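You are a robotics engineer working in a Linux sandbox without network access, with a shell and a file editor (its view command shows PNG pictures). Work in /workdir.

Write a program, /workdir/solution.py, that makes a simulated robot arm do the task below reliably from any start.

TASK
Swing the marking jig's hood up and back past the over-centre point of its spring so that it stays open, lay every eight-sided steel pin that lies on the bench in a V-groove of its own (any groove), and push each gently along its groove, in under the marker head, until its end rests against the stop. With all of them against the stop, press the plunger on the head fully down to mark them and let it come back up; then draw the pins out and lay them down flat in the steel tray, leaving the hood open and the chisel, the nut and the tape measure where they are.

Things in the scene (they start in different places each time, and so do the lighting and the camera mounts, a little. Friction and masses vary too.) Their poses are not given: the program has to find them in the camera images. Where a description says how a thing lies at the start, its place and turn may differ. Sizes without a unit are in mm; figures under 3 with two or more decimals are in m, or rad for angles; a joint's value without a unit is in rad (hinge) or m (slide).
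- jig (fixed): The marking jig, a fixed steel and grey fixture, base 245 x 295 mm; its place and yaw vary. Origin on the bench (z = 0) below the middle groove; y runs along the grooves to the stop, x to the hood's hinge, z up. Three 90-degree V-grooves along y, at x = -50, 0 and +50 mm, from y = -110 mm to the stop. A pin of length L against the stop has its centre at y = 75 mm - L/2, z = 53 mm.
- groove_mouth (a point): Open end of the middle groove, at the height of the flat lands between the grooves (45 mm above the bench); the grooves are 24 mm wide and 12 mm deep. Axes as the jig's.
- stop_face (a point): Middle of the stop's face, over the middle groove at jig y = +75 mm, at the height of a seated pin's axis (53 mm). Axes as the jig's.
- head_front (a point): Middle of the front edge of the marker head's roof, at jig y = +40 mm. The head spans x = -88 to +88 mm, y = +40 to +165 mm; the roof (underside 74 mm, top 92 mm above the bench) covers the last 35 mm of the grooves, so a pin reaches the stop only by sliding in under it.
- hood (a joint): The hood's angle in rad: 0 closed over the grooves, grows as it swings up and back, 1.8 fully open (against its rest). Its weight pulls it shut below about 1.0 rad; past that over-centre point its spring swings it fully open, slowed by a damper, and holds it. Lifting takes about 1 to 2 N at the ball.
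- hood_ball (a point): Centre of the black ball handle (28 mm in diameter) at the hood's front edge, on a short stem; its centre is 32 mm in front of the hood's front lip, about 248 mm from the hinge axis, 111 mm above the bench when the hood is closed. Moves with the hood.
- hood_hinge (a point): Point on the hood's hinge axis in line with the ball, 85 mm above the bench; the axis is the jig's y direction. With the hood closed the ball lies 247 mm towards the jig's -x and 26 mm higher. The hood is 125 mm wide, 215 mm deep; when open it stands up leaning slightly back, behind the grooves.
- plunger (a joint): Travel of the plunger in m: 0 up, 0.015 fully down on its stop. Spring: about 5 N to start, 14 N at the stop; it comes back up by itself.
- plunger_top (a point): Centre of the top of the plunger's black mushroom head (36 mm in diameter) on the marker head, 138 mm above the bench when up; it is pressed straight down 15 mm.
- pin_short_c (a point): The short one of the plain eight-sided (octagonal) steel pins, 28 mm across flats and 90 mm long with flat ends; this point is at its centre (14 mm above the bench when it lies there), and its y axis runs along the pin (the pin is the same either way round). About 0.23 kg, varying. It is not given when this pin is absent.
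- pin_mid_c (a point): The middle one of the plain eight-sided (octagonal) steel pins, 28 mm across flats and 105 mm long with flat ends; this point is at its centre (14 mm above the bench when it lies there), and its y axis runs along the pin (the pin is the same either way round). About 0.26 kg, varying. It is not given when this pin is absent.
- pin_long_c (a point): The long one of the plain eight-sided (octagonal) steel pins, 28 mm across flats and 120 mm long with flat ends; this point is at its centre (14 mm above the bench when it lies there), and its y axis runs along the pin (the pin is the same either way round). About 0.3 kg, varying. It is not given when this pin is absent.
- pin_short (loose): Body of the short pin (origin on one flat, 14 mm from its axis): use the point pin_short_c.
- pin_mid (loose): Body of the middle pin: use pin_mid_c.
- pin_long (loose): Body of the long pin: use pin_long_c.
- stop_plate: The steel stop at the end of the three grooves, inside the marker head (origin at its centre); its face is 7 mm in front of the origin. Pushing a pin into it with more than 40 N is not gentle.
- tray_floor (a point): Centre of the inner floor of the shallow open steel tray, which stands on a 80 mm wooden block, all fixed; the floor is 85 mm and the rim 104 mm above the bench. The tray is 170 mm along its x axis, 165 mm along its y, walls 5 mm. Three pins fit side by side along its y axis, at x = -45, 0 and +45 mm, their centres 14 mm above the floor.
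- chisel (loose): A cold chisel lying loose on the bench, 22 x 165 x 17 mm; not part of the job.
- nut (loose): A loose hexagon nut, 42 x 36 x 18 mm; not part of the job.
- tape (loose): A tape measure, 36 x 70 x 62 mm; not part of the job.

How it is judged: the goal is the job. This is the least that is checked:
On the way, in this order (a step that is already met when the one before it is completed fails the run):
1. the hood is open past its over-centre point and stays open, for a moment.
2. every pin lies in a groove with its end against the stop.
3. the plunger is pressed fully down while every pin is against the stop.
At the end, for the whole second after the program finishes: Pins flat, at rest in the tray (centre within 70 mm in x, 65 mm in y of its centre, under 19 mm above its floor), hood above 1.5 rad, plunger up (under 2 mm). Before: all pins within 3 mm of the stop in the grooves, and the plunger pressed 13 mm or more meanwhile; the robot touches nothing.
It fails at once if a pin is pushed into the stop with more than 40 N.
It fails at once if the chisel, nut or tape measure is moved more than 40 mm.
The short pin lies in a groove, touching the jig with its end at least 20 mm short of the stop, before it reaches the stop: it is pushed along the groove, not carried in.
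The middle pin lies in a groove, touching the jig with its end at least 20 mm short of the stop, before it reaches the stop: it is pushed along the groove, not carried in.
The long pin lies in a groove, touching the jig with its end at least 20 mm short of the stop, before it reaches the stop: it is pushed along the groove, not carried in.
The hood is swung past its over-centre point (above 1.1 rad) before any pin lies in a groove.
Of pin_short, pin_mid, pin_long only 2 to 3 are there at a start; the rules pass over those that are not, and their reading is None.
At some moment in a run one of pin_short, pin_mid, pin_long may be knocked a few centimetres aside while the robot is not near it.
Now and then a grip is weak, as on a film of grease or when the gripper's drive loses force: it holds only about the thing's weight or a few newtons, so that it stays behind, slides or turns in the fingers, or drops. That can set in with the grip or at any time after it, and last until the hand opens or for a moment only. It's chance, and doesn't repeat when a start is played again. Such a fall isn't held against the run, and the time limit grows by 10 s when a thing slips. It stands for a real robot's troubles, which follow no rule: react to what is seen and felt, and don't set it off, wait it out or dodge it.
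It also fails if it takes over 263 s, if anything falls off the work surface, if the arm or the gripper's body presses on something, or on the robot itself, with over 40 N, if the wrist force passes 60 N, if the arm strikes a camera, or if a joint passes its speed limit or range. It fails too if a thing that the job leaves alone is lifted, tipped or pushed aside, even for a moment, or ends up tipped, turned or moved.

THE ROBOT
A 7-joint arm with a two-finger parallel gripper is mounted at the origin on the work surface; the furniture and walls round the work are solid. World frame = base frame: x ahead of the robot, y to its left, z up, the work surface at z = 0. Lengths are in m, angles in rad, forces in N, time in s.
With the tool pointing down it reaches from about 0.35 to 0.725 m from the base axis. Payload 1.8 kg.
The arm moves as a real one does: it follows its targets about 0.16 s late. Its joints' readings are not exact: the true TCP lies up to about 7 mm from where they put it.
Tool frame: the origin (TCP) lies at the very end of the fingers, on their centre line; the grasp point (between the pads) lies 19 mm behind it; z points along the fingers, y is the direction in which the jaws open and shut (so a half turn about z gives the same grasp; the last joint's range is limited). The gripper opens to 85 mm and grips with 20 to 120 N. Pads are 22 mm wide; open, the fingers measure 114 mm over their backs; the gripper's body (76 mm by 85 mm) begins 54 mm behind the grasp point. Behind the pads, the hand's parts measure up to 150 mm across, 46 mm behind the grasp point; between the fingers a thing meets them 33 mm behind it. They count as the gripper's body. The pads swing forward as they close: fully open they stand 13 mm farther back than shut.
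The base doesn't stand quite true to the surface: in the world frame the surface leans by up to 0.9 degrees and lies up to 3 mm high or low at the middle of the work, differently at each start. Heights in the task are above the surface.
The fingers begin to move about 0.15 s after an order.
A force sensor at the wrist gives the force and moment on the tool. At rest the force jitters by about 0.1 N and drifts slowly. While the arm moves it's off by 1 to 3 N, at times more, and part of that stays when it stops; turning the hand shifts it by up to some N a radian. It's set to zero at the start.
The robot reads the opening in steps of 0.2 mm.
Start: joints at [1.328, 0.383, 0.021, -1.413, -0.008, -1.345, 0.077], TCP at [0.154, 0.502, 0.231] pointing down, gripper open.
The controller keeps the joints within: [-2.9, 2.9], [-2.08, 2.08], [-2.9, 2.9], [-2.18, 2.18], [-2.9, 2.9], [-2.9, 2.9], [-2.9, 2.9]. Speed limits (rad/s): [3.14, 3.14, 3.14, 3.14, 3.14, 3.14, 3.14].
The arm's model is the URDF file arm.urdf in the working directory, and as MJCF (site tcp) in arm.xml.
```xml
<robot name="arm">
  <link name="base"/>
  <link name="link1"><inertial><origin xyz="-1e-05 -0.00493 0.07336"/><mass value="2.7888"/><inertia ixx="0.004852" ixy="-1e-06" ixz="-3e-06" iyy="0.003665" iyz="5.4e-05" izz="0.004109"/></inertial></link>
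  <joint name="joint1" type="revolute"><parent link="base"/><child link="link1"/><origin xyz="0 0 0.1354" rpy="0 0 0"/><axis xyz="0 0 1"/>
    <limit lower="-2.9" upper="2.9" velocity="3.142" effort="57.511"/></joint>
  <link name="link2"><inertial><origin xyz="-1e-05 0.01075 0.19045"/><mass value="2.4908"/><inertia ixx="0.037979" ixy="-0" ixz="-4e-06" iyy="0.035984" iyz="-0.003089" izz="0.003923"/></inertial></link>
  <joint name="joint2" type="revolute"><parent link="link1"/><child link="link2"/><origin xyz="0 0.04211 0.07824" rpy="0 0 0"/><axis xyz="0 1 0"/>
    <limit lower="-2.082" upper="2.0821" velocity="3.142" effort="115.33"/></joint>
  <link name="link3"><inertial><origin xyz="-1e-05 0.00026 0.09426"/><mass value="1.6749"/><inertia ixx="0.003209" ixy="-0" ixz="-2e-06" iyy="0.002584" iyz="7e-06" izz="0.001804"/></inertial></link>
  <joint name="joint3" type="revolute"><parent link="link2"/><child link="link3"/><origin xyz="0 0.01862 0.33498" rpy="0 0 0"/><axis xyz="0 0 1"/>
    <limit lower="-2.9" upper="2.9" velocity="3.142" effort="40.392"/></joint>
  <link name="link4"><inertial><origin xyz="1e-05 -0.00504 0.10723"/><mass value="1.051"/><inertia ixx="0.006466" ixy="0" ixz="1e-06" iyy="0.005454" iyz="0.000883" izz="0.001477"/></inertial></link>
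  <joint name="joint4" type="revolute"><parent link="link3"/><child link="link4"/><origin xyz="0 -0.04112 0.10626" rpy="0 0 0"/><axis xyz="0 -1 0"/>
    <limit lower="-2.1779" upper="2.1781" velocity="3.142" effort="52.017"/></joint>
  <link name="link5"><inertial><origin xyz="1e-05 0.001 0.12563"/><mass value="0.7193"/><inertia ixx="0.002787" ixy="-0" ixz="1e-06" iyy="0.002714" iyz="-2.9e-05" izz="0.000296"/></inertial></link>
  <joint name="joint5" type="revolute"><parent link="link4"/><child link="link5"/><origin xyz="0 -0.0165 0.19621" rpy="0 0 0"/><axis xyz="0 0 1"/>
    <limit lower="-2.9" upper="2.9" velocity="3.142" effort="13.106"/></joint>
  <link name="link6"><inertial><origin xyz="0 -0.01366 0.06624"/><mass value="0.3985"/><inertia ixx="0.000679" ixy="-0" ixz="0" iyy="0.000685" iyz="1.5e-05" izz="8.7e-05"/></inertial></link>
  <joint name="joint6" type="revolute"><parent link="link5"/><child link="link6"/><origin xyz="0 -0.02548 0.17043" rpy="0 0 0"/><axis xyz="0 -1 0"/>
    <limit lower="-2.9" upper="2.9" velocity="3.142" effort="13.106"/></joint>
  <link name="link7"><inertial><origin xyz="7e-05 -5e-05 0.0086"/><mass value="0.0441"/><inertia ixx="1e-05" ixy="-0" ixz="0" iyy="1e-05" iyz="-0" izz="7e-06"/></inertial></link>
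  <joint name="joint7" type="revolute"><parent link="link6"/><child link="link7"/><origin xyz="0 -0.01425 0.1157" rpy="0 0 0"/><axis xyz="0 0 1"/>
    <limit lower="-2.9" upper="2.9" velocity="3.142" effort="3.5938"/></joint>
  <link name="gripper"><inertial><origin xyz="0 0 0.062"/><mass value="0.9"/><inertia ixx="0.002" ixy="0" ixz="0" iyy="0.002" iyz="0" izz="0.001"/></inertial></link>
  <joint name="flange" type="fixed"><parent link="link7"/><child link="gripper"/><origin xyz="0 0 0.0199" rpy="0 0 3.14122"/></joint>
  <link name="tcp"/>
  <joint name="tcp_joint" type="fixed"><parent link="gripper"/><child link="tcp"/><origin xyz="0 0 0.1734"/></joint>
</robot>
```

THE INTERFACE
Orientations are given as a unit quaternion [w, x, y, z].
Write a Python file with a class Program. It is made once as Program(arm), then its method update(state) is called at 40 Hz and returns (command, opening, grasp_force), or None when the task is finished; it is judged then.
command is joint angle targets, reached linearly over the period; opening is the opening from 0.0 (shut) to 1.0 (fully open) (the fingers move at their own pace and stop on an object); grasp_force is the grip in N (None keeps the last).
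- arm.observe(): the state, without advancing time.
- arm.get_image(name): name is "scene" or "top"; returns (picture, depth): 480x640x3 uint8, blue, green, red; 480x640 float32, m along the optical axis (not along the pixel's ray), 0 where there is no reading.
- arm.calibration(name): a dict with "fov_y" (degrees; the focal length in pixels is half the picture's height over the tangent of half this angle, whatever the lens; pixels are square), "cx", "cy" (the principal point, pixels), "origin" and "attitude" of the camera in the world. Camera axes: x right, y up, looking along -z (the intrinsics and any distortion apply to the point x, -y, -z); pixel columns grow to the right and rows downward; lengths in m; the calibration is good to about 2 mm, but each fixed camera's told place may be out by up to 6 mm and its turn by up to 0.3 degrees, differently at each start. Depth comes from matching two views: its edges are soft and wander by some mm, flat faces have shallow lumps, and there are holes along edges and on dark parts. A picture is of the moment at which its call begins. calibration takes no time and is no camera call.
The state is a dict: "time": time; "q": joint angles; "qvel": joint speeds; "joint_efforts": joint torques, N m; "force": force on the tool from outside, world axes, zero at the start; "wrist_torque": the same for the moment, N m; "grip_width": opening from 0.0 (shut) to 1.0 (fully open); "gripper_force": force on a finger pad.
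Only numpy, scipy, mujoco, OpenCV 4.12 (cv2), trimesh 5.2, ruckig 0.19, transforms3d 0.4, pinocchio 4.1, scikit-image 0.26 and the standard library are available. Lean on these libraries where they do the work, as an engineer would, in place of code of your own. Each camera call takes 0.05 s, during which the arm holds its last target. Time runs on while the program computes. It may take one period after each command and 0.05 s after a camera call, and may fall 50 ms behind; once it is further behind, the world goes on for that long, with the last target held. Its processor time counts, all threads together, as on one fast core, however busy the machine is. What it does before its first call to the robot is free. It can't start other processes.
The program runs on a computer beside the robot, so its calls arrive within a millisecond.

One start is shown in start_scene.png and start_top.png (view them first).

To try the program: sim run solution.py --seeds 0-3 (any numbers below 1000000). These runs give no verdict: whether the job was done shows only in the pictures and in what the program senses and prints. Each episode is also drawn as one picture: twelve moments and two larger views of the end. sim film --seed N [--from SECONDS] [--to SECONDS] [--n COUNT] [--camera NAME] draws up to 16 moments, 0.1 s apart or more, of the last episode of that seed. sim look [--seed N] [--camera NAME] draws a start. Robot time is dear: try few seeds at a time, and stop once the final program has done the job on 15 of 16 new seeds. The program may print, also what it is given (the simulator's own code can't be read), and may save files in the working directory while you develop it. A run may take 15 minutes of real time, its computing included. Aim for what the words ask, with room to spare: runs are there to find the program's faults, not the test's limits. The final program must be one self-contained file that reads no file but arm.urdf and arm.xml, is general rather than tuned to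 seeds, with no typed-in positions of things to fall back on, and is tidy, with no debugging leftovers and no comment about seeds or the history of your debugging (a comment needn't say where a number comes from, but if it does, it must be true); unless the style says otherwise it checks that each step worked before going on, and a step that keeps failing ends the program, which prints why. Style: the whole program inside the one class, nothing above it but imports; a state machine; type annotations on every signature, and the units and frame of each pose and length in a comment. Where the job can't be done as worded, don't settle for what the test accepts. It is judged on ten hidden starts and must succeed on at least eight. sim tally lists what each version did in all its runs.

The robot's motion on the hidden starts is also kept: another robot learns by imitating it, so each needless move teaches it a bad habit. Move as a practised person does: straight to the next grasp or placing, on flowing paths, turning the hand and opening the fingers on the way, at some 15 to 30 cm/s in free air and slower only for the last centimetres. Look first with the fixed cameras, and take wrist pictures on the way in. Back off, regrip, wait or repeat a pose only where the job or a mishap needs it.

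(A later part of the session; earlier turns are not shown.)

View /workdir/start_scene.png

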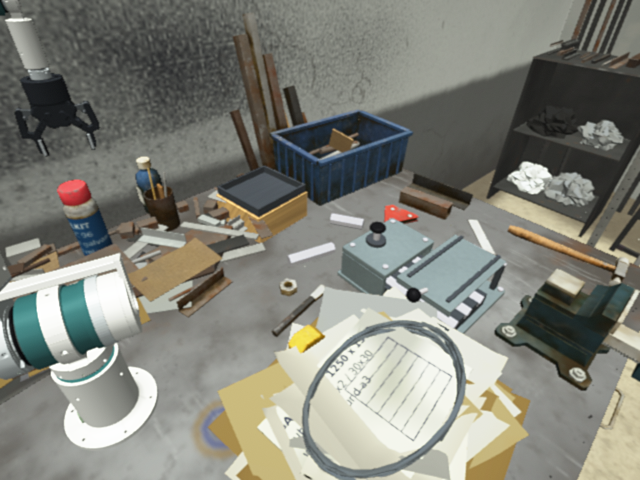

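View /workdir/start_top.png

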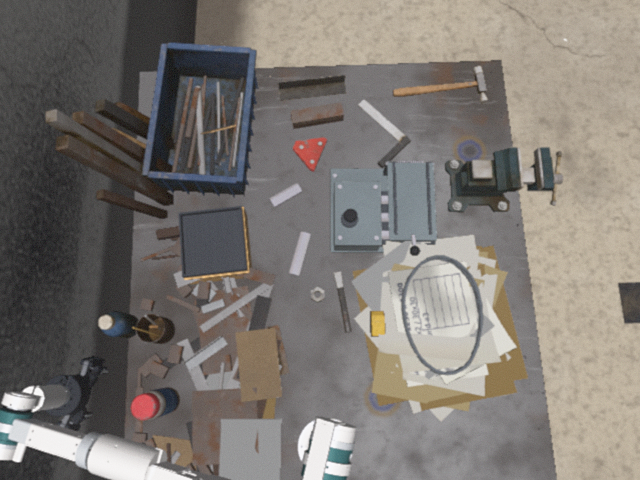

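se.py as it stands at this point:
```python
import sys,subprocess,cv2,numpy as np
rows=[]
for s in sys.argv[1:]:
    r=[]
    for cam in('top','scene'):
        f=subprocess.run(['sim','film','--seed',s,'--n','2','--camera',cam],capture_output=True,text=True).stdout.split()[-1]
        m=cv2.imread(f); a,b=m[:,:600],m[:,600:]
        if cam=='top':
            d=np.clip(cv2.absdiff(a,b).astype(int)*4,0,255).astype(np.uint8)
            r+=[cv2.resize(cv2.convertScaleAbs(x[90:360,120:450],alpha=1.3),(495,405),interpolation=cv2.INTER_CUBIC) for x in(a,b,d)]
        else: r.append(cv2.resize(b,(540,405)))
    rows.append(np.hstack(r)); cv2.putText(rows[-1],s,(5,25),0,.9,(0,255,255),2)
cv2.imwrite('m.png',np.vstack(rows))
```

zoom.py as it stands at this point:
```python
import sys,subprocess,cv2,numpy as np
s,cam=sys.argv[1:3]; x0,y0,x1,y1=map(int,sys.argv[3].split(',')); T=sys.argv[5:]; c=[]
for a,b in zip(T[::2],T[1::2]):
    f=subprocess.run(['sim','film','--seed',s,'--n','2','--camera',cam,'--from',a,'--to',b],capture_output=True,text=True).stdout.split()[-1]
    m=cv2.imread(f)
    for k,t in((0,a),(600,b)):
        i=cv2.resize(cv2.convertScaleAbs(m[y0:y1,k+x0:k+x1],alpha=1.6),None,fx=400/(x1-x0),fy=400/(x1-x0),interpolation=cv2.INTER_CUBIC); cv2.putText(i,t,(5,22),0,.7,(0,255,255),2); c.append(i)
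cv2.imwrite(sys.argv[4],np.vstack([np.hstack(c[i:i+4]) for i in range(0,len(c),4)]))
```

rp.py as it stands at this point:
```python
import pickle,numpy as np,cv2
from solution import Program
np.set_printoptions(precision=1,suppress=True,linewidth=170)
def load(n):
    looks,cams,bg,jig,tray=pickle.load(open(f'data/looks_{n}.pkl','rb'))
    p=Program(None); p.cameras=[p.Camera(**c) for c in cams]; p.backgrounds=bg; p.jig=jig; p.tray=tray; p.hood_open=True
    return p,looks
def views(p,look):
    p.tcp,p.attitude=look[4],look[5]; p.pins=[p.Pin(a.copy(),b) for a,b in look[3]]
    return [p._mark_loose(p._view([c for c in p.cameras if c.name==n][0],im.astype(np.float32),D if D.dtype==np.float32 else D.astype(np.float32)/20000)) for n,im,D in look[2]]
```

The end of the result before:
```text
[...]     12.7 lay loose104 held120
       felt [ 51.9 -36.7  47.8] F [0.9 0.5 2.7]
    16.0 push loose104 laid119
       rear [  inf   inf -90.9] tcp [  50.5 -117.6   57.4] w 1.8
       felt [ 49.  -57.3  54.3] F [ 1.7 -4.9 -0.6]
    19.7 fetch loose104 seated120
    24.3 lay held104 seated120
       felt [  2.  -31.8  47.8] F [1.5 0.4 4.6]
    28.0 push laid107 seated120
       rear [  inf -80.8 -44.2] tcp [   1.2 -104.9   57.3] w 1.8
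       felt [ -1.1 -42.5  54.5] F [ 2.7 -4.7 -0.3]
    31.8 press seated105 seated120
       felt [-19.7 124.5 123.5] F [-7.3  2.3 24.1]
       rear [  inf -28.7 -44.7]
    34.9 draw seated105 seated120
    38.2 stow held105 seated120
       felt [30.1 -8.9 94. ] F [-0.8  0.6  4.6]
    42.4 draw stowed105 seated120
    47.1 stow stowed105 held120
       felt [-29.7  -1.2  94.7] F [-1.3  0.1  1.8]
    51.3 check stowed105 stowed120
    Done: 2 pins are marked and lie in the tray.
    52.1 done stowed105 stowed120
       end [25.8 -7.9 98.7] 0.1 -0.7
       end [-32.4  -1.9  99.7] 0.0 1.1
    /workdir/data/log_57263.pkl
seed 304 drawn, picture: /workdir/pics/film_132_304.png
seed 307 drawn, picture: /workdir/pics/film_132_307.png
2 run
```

```bash
cd /workdir && md5sum solution.py && sim run solution.py --seeds 400-403 && python se.py 400 401 402 403
```

View /workdir/m.png

```text
edb5fee29626c97f95fc316125b81a34  solution.py
seed 400: ran (90.31 s, 0.66 s of it while the program computed)
  peaks (forces smoothed over 0.04 s; joint_speed as a share of its limit): {'wrist_N': 26.99, 'joint_speed': 0.43}
  printed:
    13.0 s, lay: the pin slipped out
    18.1 s, fetch: the fingers did not close on the pin
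    36.2 s, lay: the pin slipped out
    Done: 3 pins are marked and lie in the tray.
seed 401: ran (74.6 s, 0.33 s of it while the program computed)
  peaks (forces smoothed over 0.04 s; joint_speed as a share of its limit): {'wrist_N': 25.54, 'joint_speed': 0.24}
  printed:
    Done: 3 pins are marked and lie in the tray.
seed 402: ran (73.95 s, 0.4 s of it while the program computed)
  peaks (forces smoothed over 0.04 s; joint_speed as a share of its limit): {'wrist_N': 24.05, 'joint_speed': 0.46}
  printed:
    Done: 3 pins are marked and lie in the tray.
seed 403: ran (54.25 s, 0.55 s of it while the program computed)
  peaks (forces smoothed over 0.04 s; joint_speed as a share of its limit): {'wrist_N': 26.45, 'joint_speed': 0.35}
  printed:
    Done: 2 pins are marked and lie in the tray.
seed 400 drawn, picture: /workdir/pics/film_136_400.png
seed 401 drawn, picture: /workdir/pics/film_136_401.png
seed 402 drawn, picture: /workdir/pics/film_136_402.png
seed 403 drawn, picture: /workdir/pics/film_136_403.png
4 run
```

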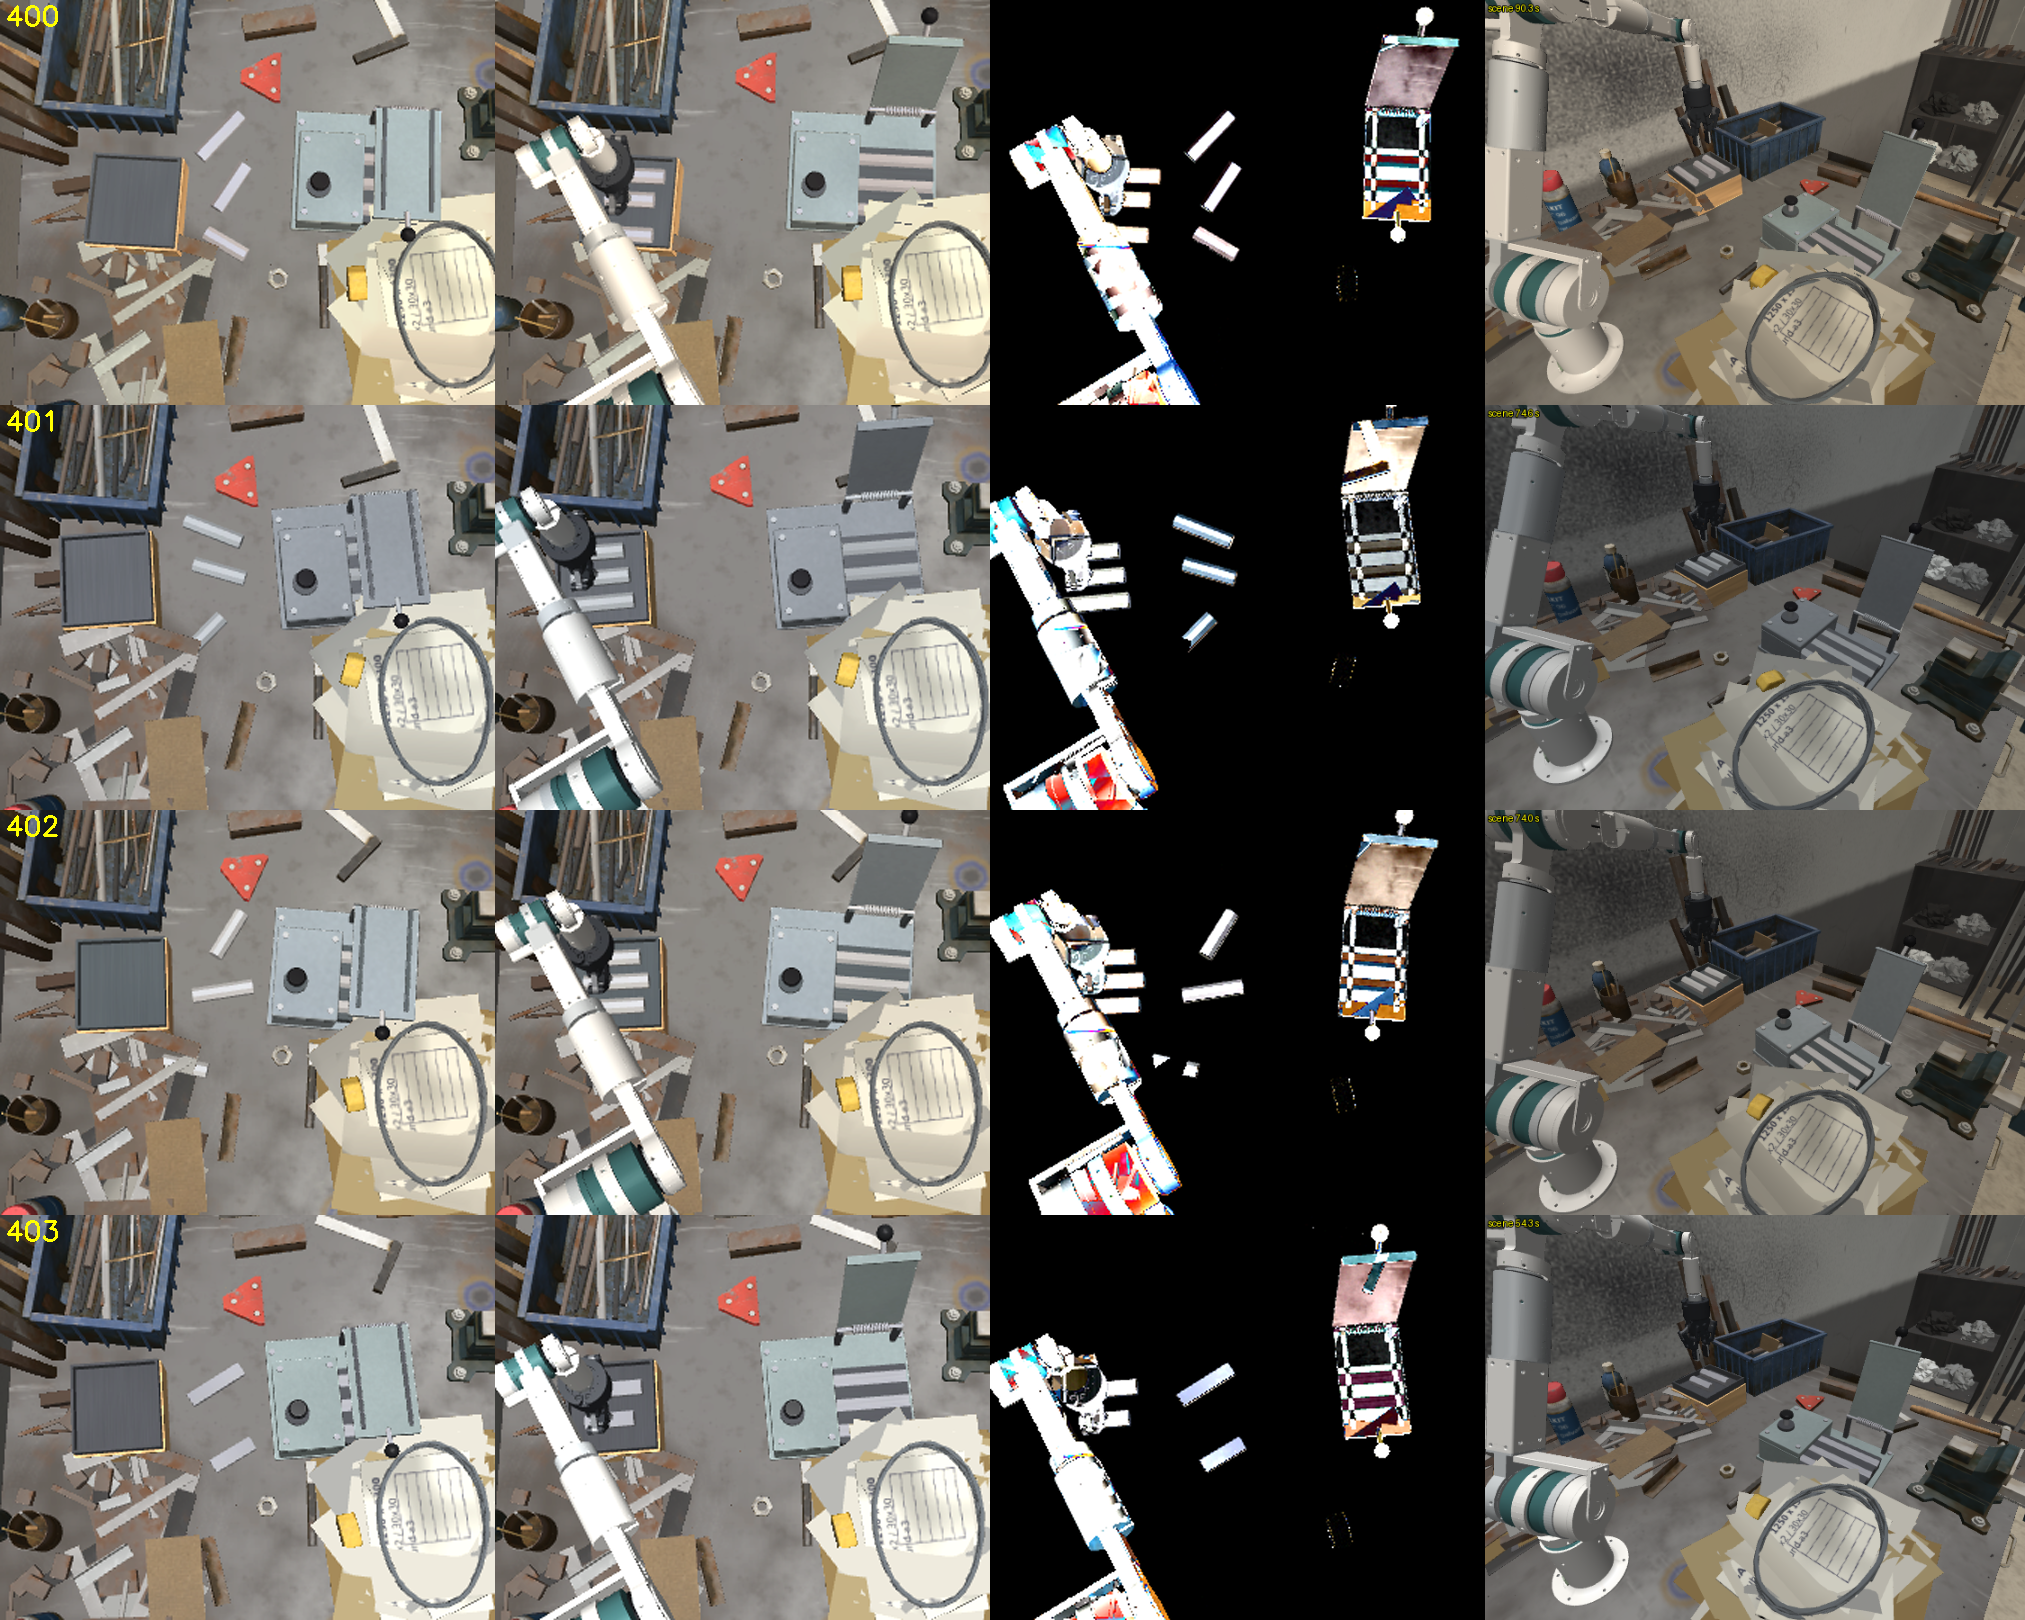

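```bash
cd /workdir && python zoom.py 400 scene 200,130,360,290 m1.png 11 12.2 12.7 13 14.2 16 17 17.6 18.1 19.5 21 22.5 34 35.4 36 37.2; sim run solution.py --seeds 404-407 && python se.py 404 405 406 407
```

View /workdir/m1.png

View /workdir/m.png

```text
seed 404: ran (53.73 s, 0.33 s of it while the program computed)
  peaks (forces smoothed over 0.04 s; joint_speed as a share of its limit): {'wrist_N': 24.84, 'joint_speed': 0.41}
  printed:
    Done: 2 pins are marked and lie in the tray.
seed 405: ran (75.35 s, 0.33 s of it while the program computed)
  peaks (forces smoothed over 0.04 s; joint_speed as a share of its limit): {'wrist_N': 25.16, 'joint_speed': 0.28}
  printed:
    Done: 3 pins are marked and lie in the tray.
seed 406: ran (75.41 s, 0.38 s of it while the program computed)
  peaks (forces smoothed over 0.04 s; joint_speed as a share of its limit): {'wrist_N': 26.19, 'joint_speed': 0.41}
  printed:
    Done: 3 pins are marked and lie in the tray.
seed 407: ran (84.08 s, 0.33 s of it while the program computed)
  peaks (forces smoothed over 0.04 s; joint_speed as a share of its limit): {'wrist_N': 24.75, 'joint_speed': 0.31}
  printed:
    Done: 3 pins are marked and lie in the tray.
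seed 404 drawn, picture: /workdir/pics/film_140_404.png
seed 405 drawn, picture: /workdir/pics/film_140_405.png
seed 406 drawn, picture: /workdir/pics/film_140_406.png
seed 407 drawn, picture: /workdir/pics/film_140_407.png
4 run
```

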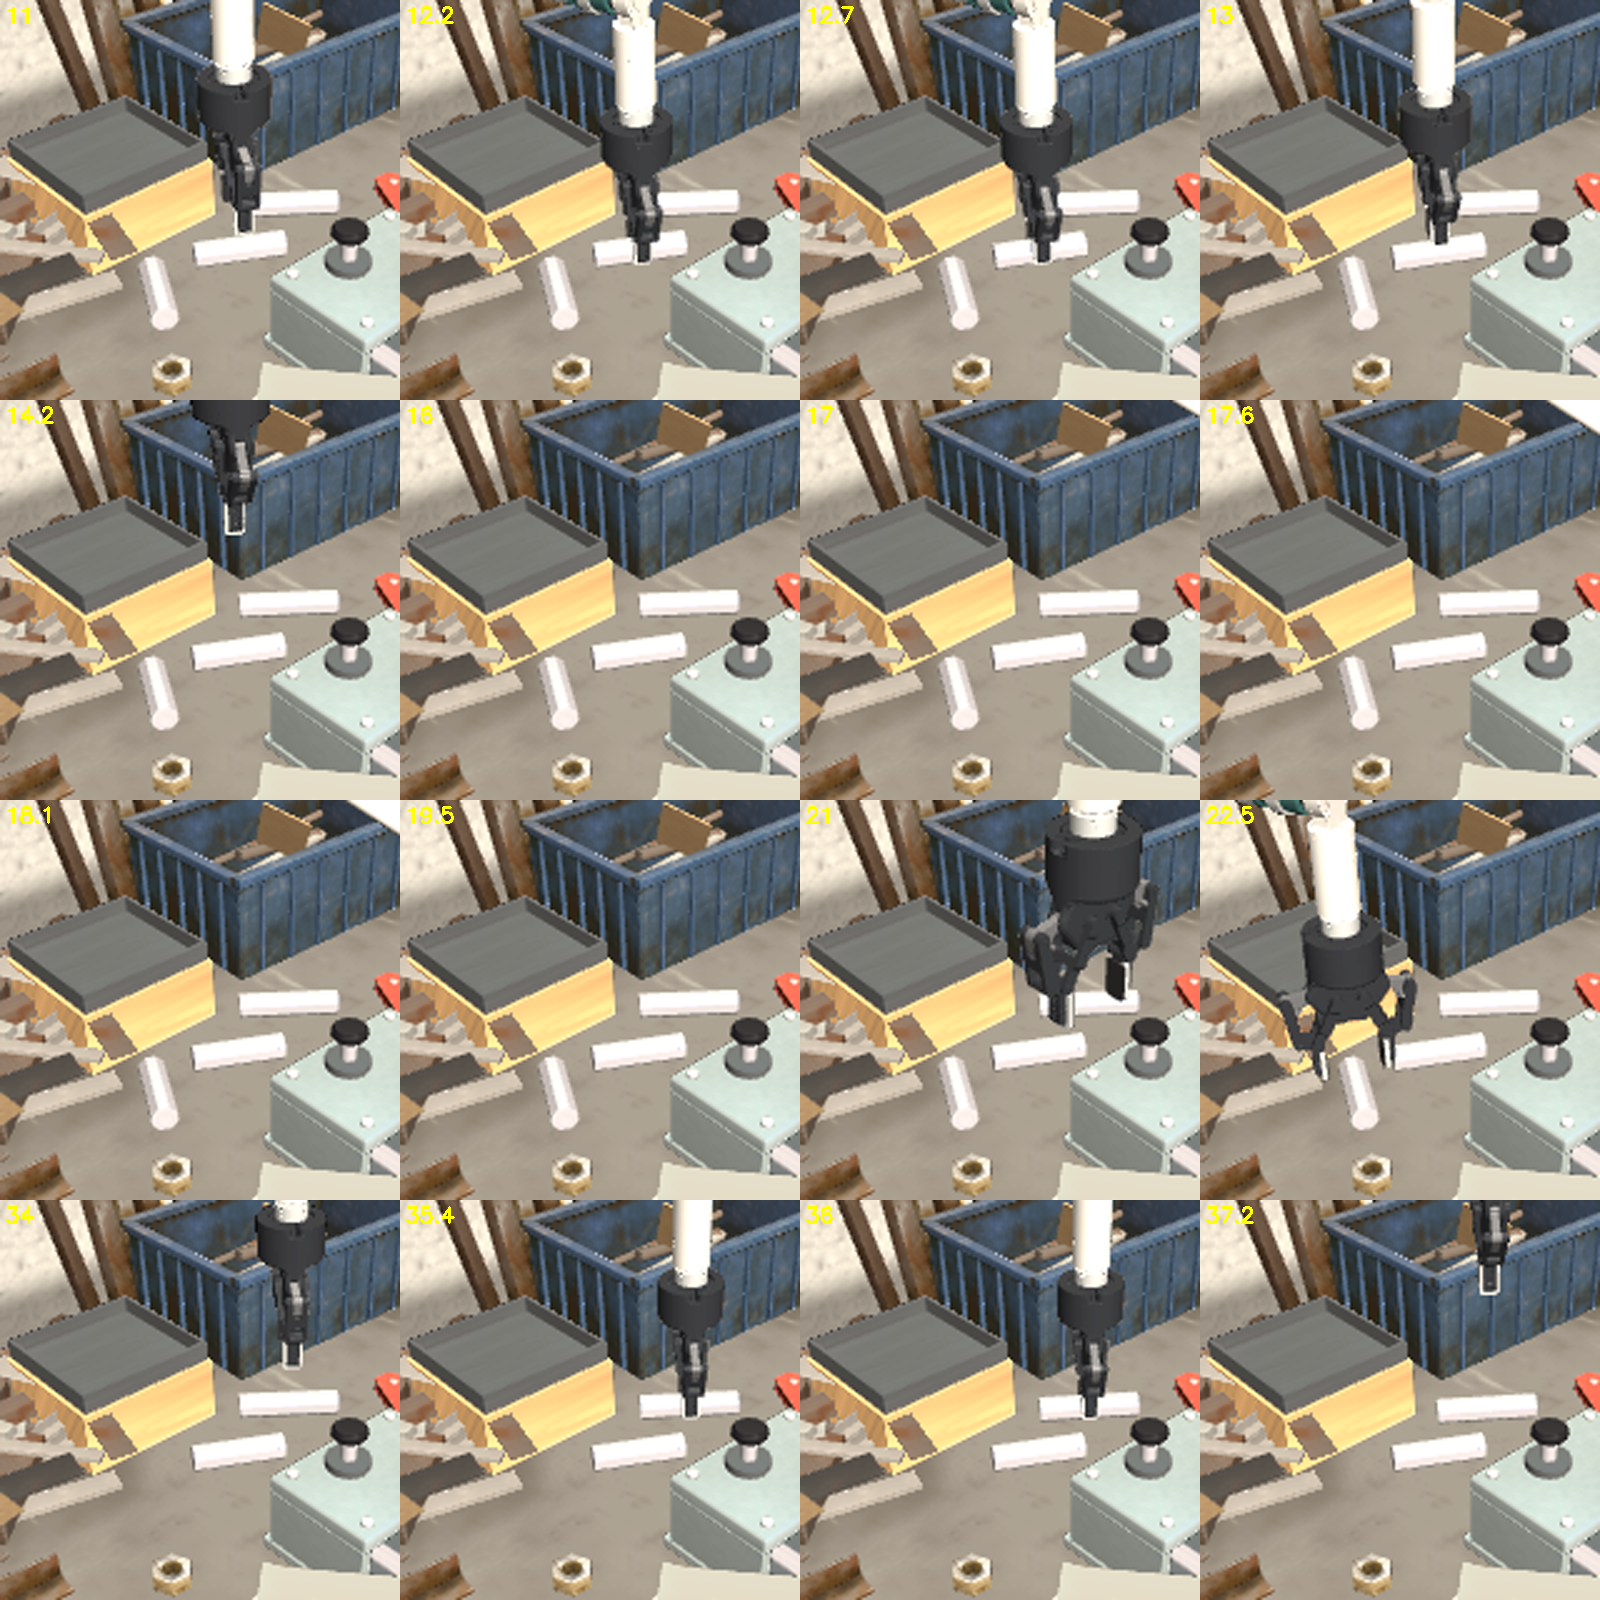

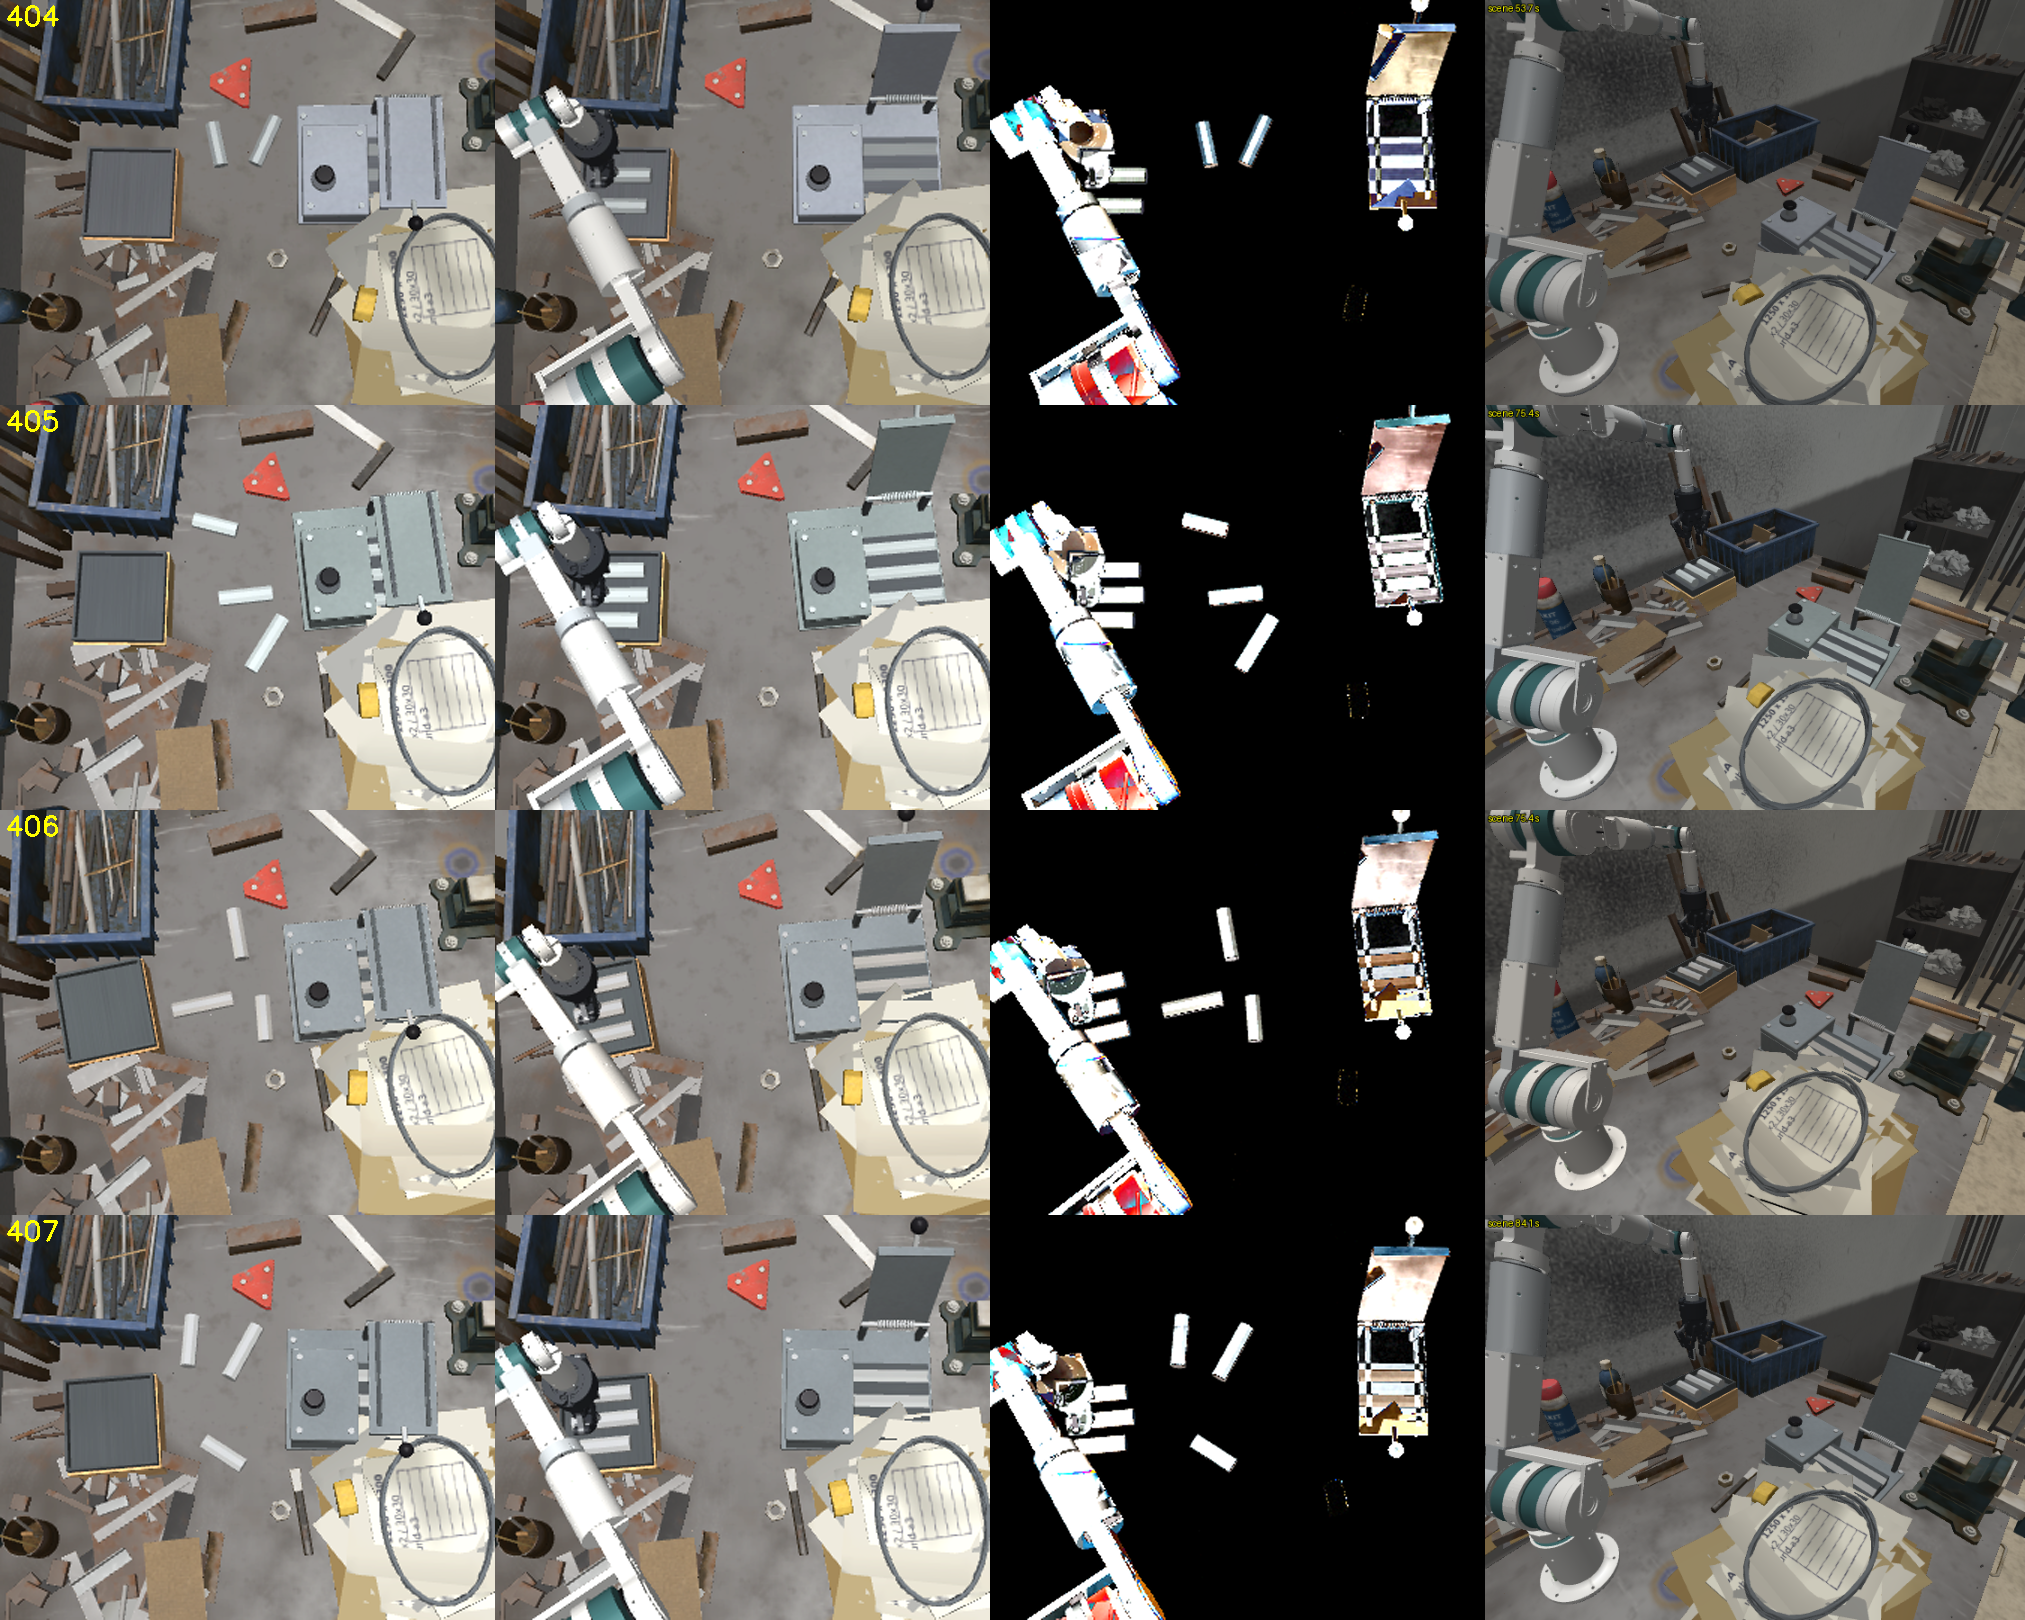

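```bash
cd /workdir && python zoom.py 400 scene 300,140,500,340 m0.png 14.2 16.5 17.4 18.1;  python zoom.py 400 top 290,110,490,310 m1.png 14.2 14.4 17.4 18.1; python -c "
import cv2,numpy as np;cv2.imwrite('m.png',np.vstack([cv2.imread('m0.png'),cv2.imread('m1.png')]))"; sim film --seed 407 --from 52 --to 84 --n 16 --camera top
```

View /workdir/m.png

```text
picture: /workdir/pics/part_133_407.png
```

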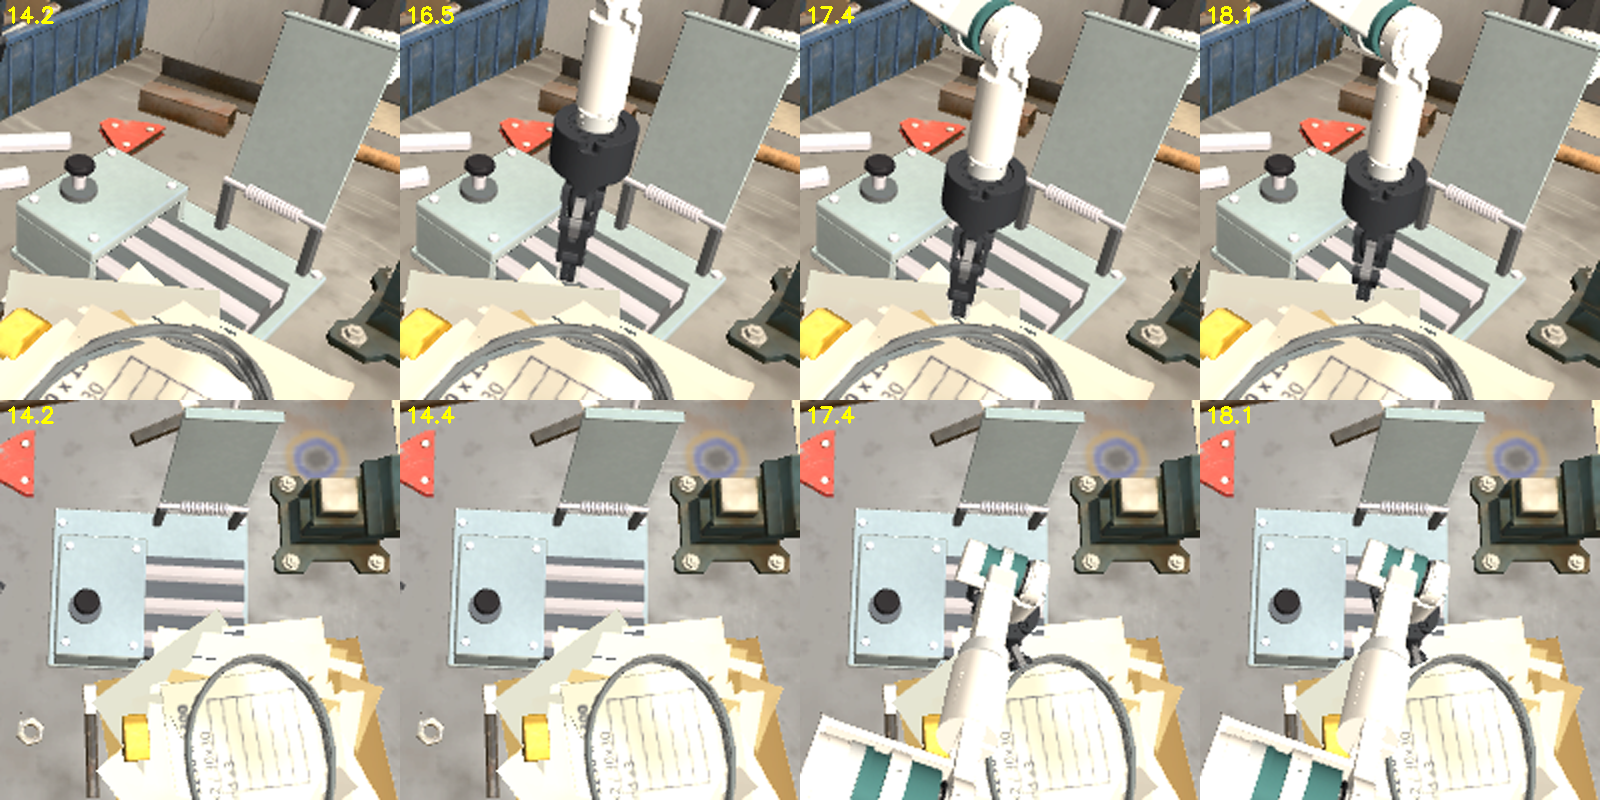

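View /workdir/pics/part_133_407.png

```bash
cd /workdir && cat > t5.py <<'EOF'
from rp import *
import glob,sys
for f in sorted(glob.glob('data/looks_*'))[int(sys.argv[1])::4]:
    n=int(f[11:-4]); p,looks=load(n)
    for l in looks:
        if len(l[2])<2 or l[1]=='open hood': continue
        V=views(p,l)
        for q in p._having('loose','laid','seated','stowed'): p._discount(V,q.pose)
        pose,sc=p._find_fallen_pin(V)
        if sc<8: continue
        side=np.r_[-np.sin(pose[3]),np.cos(pose[3]),0,0,0,0]*.024
        e=p._evidence(V,np.array([pose,pose+side,pose-side]),24)
        print(n,'%.0f'%l[0],l[1],'LOST' if p._having('lost') else '    ',p._in_jig(pose)*1e3,'score %.0f'%sc,'steel %.0f matched %.0f'%tuple(e[0,:2]),'flank %.2f'%(e[1:,1].max()/e[0,1]))
EOF
for i in 0 1 2 3; do OMP_NUM_THREADS=1 python t5.py $i > g$i.log & done; wait; cat g0.log g1.log g2.log g3.log
```

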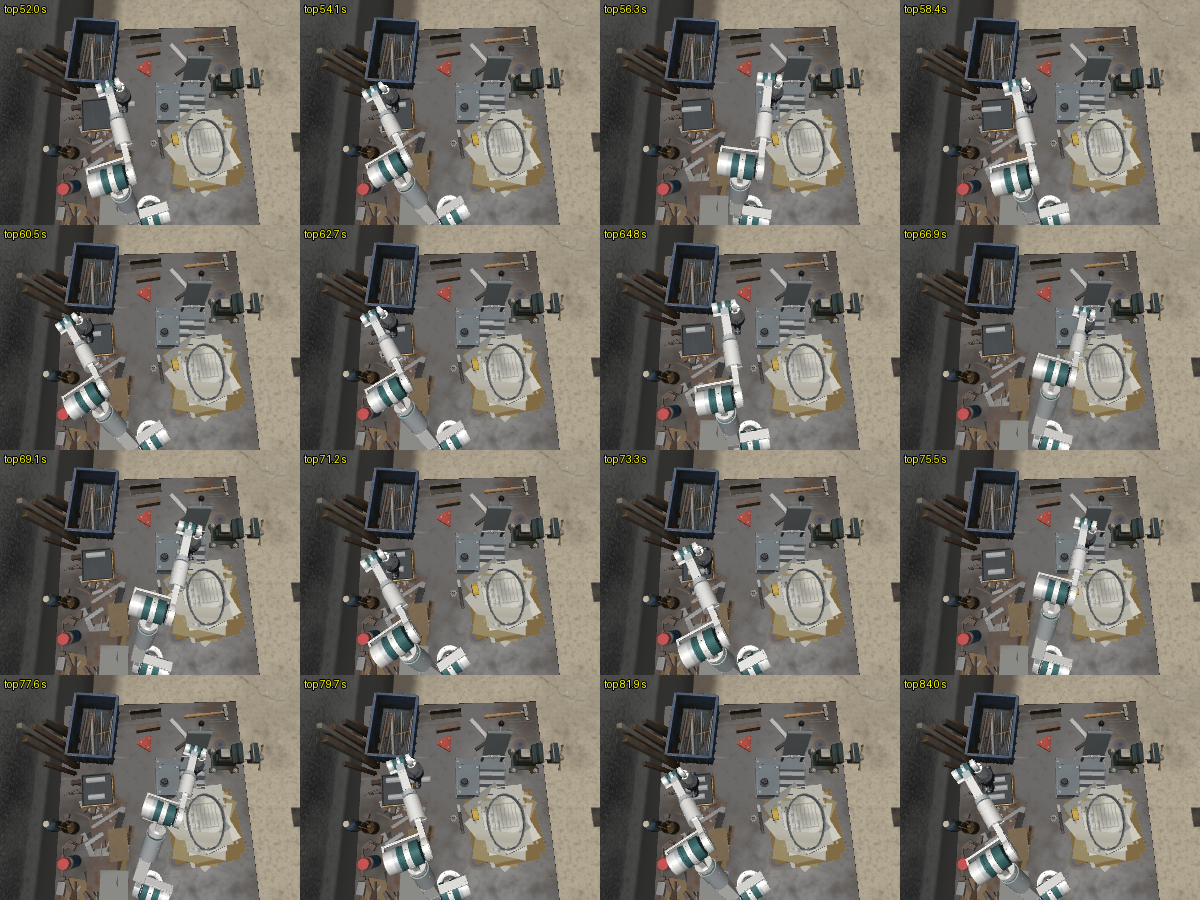

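```text
56054 17 push      [ 55.3 294.   13.2] score 57 steel 43 matched 34 flank 0.13
56054 25 recover LOST [ 33.6 333.   14.2] score 65 steel 46 matched 40 flank 0.12
56054 32 recover LOST [-28.7 -37.3  59.5] score 38 steel 24 matched 24 flank 0.18
56054 51 recover LOST [-98.4 452.6  98.4] score 41 steel 31 matched 22 flank 0.17
56054 58 recover LOST [ 39.7 263.8  12.9] score 48 steel 37 matched 28 flank 0.14
56887 14 recover LOST [ 11.5 240.   14.2] score 45 steel 42 matched 32 flank 0.08
56887 39 recover LOST [-121.4  366.8   14.2] score 21 steel 17 matched 15 flank 0.38
57869 60 recover LOST [ 35.3 498.2  97. ] score 57 steel 40 matched 33 flank 0.08
57869 71 recover      [-129.4  -48.6   45.8] score 9 steel 21 matched 30 flank 1.02
57869 75 check      [-102.4  -39.3   41.2] score 8 steel 8 matched 30 flank 0.97
56575 18 push      [  35.7 -117.3  188.4] score 10 steel 12 matched 6 flank 0.24
56575 31 recover LOST [  0.4 -20.   53.2] score 53 steel 39 matched 33 flank 0.15
56575 76 check      [-97.6 -64.7  37.7] score 8 steel 6 matched 28 flank 0.75
57263 52 check      [-92.1 -52.7  40. ] score 9 steel 14 matched 29 flank 0.77
58200 74 check      [-116.8  -74.6   39.9] score 8 steel 4 matched 32 flank 0.93
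56642 17 push LOST [110.2 226.8  12.4] score 37 steel 30 matched 23 flank 0.11
56642 27 push      [-322.9  772.8  102.3] score 9 steel 12 matched 20 flank 0.13
56642 49 check      [-85.1 -65.7  35.6] score 9 steel 18 matched 34 flank 0.56
57281 15 recover LOST [ 44.8 300.3  13.4] score 31 steel 51 matched 40 flank 0.13
57281 22 recover LOST [ 70.5 349.5  12.7] score 67 steel 50 matched 38 flank 0.11
57281 27 recover LOST [129.8 296.4  13.8] score 42 steel 49 matched 37 flank 0.08
57281 45 push      [-242.8  833.6   86.2] score 11 steel 17 matched 23 flank 0.18
57281 66 recover LOST [ -8.  481.3 109.5] score 66 steel 51 matched 38 flank 0.11
56737 26 recover LOST [ 28.7  58.7 105.1] score 55 steel 34 matched 37 flank 0.08
56737 55 recover LOST [-31.8 452.7  97.6] score 52 steel 32 matched 34 flank 0.09
56737 63 recover LOST [ 36.3 241.6  13.5] score 46 steel 29 matched 37 flank 0.11
```

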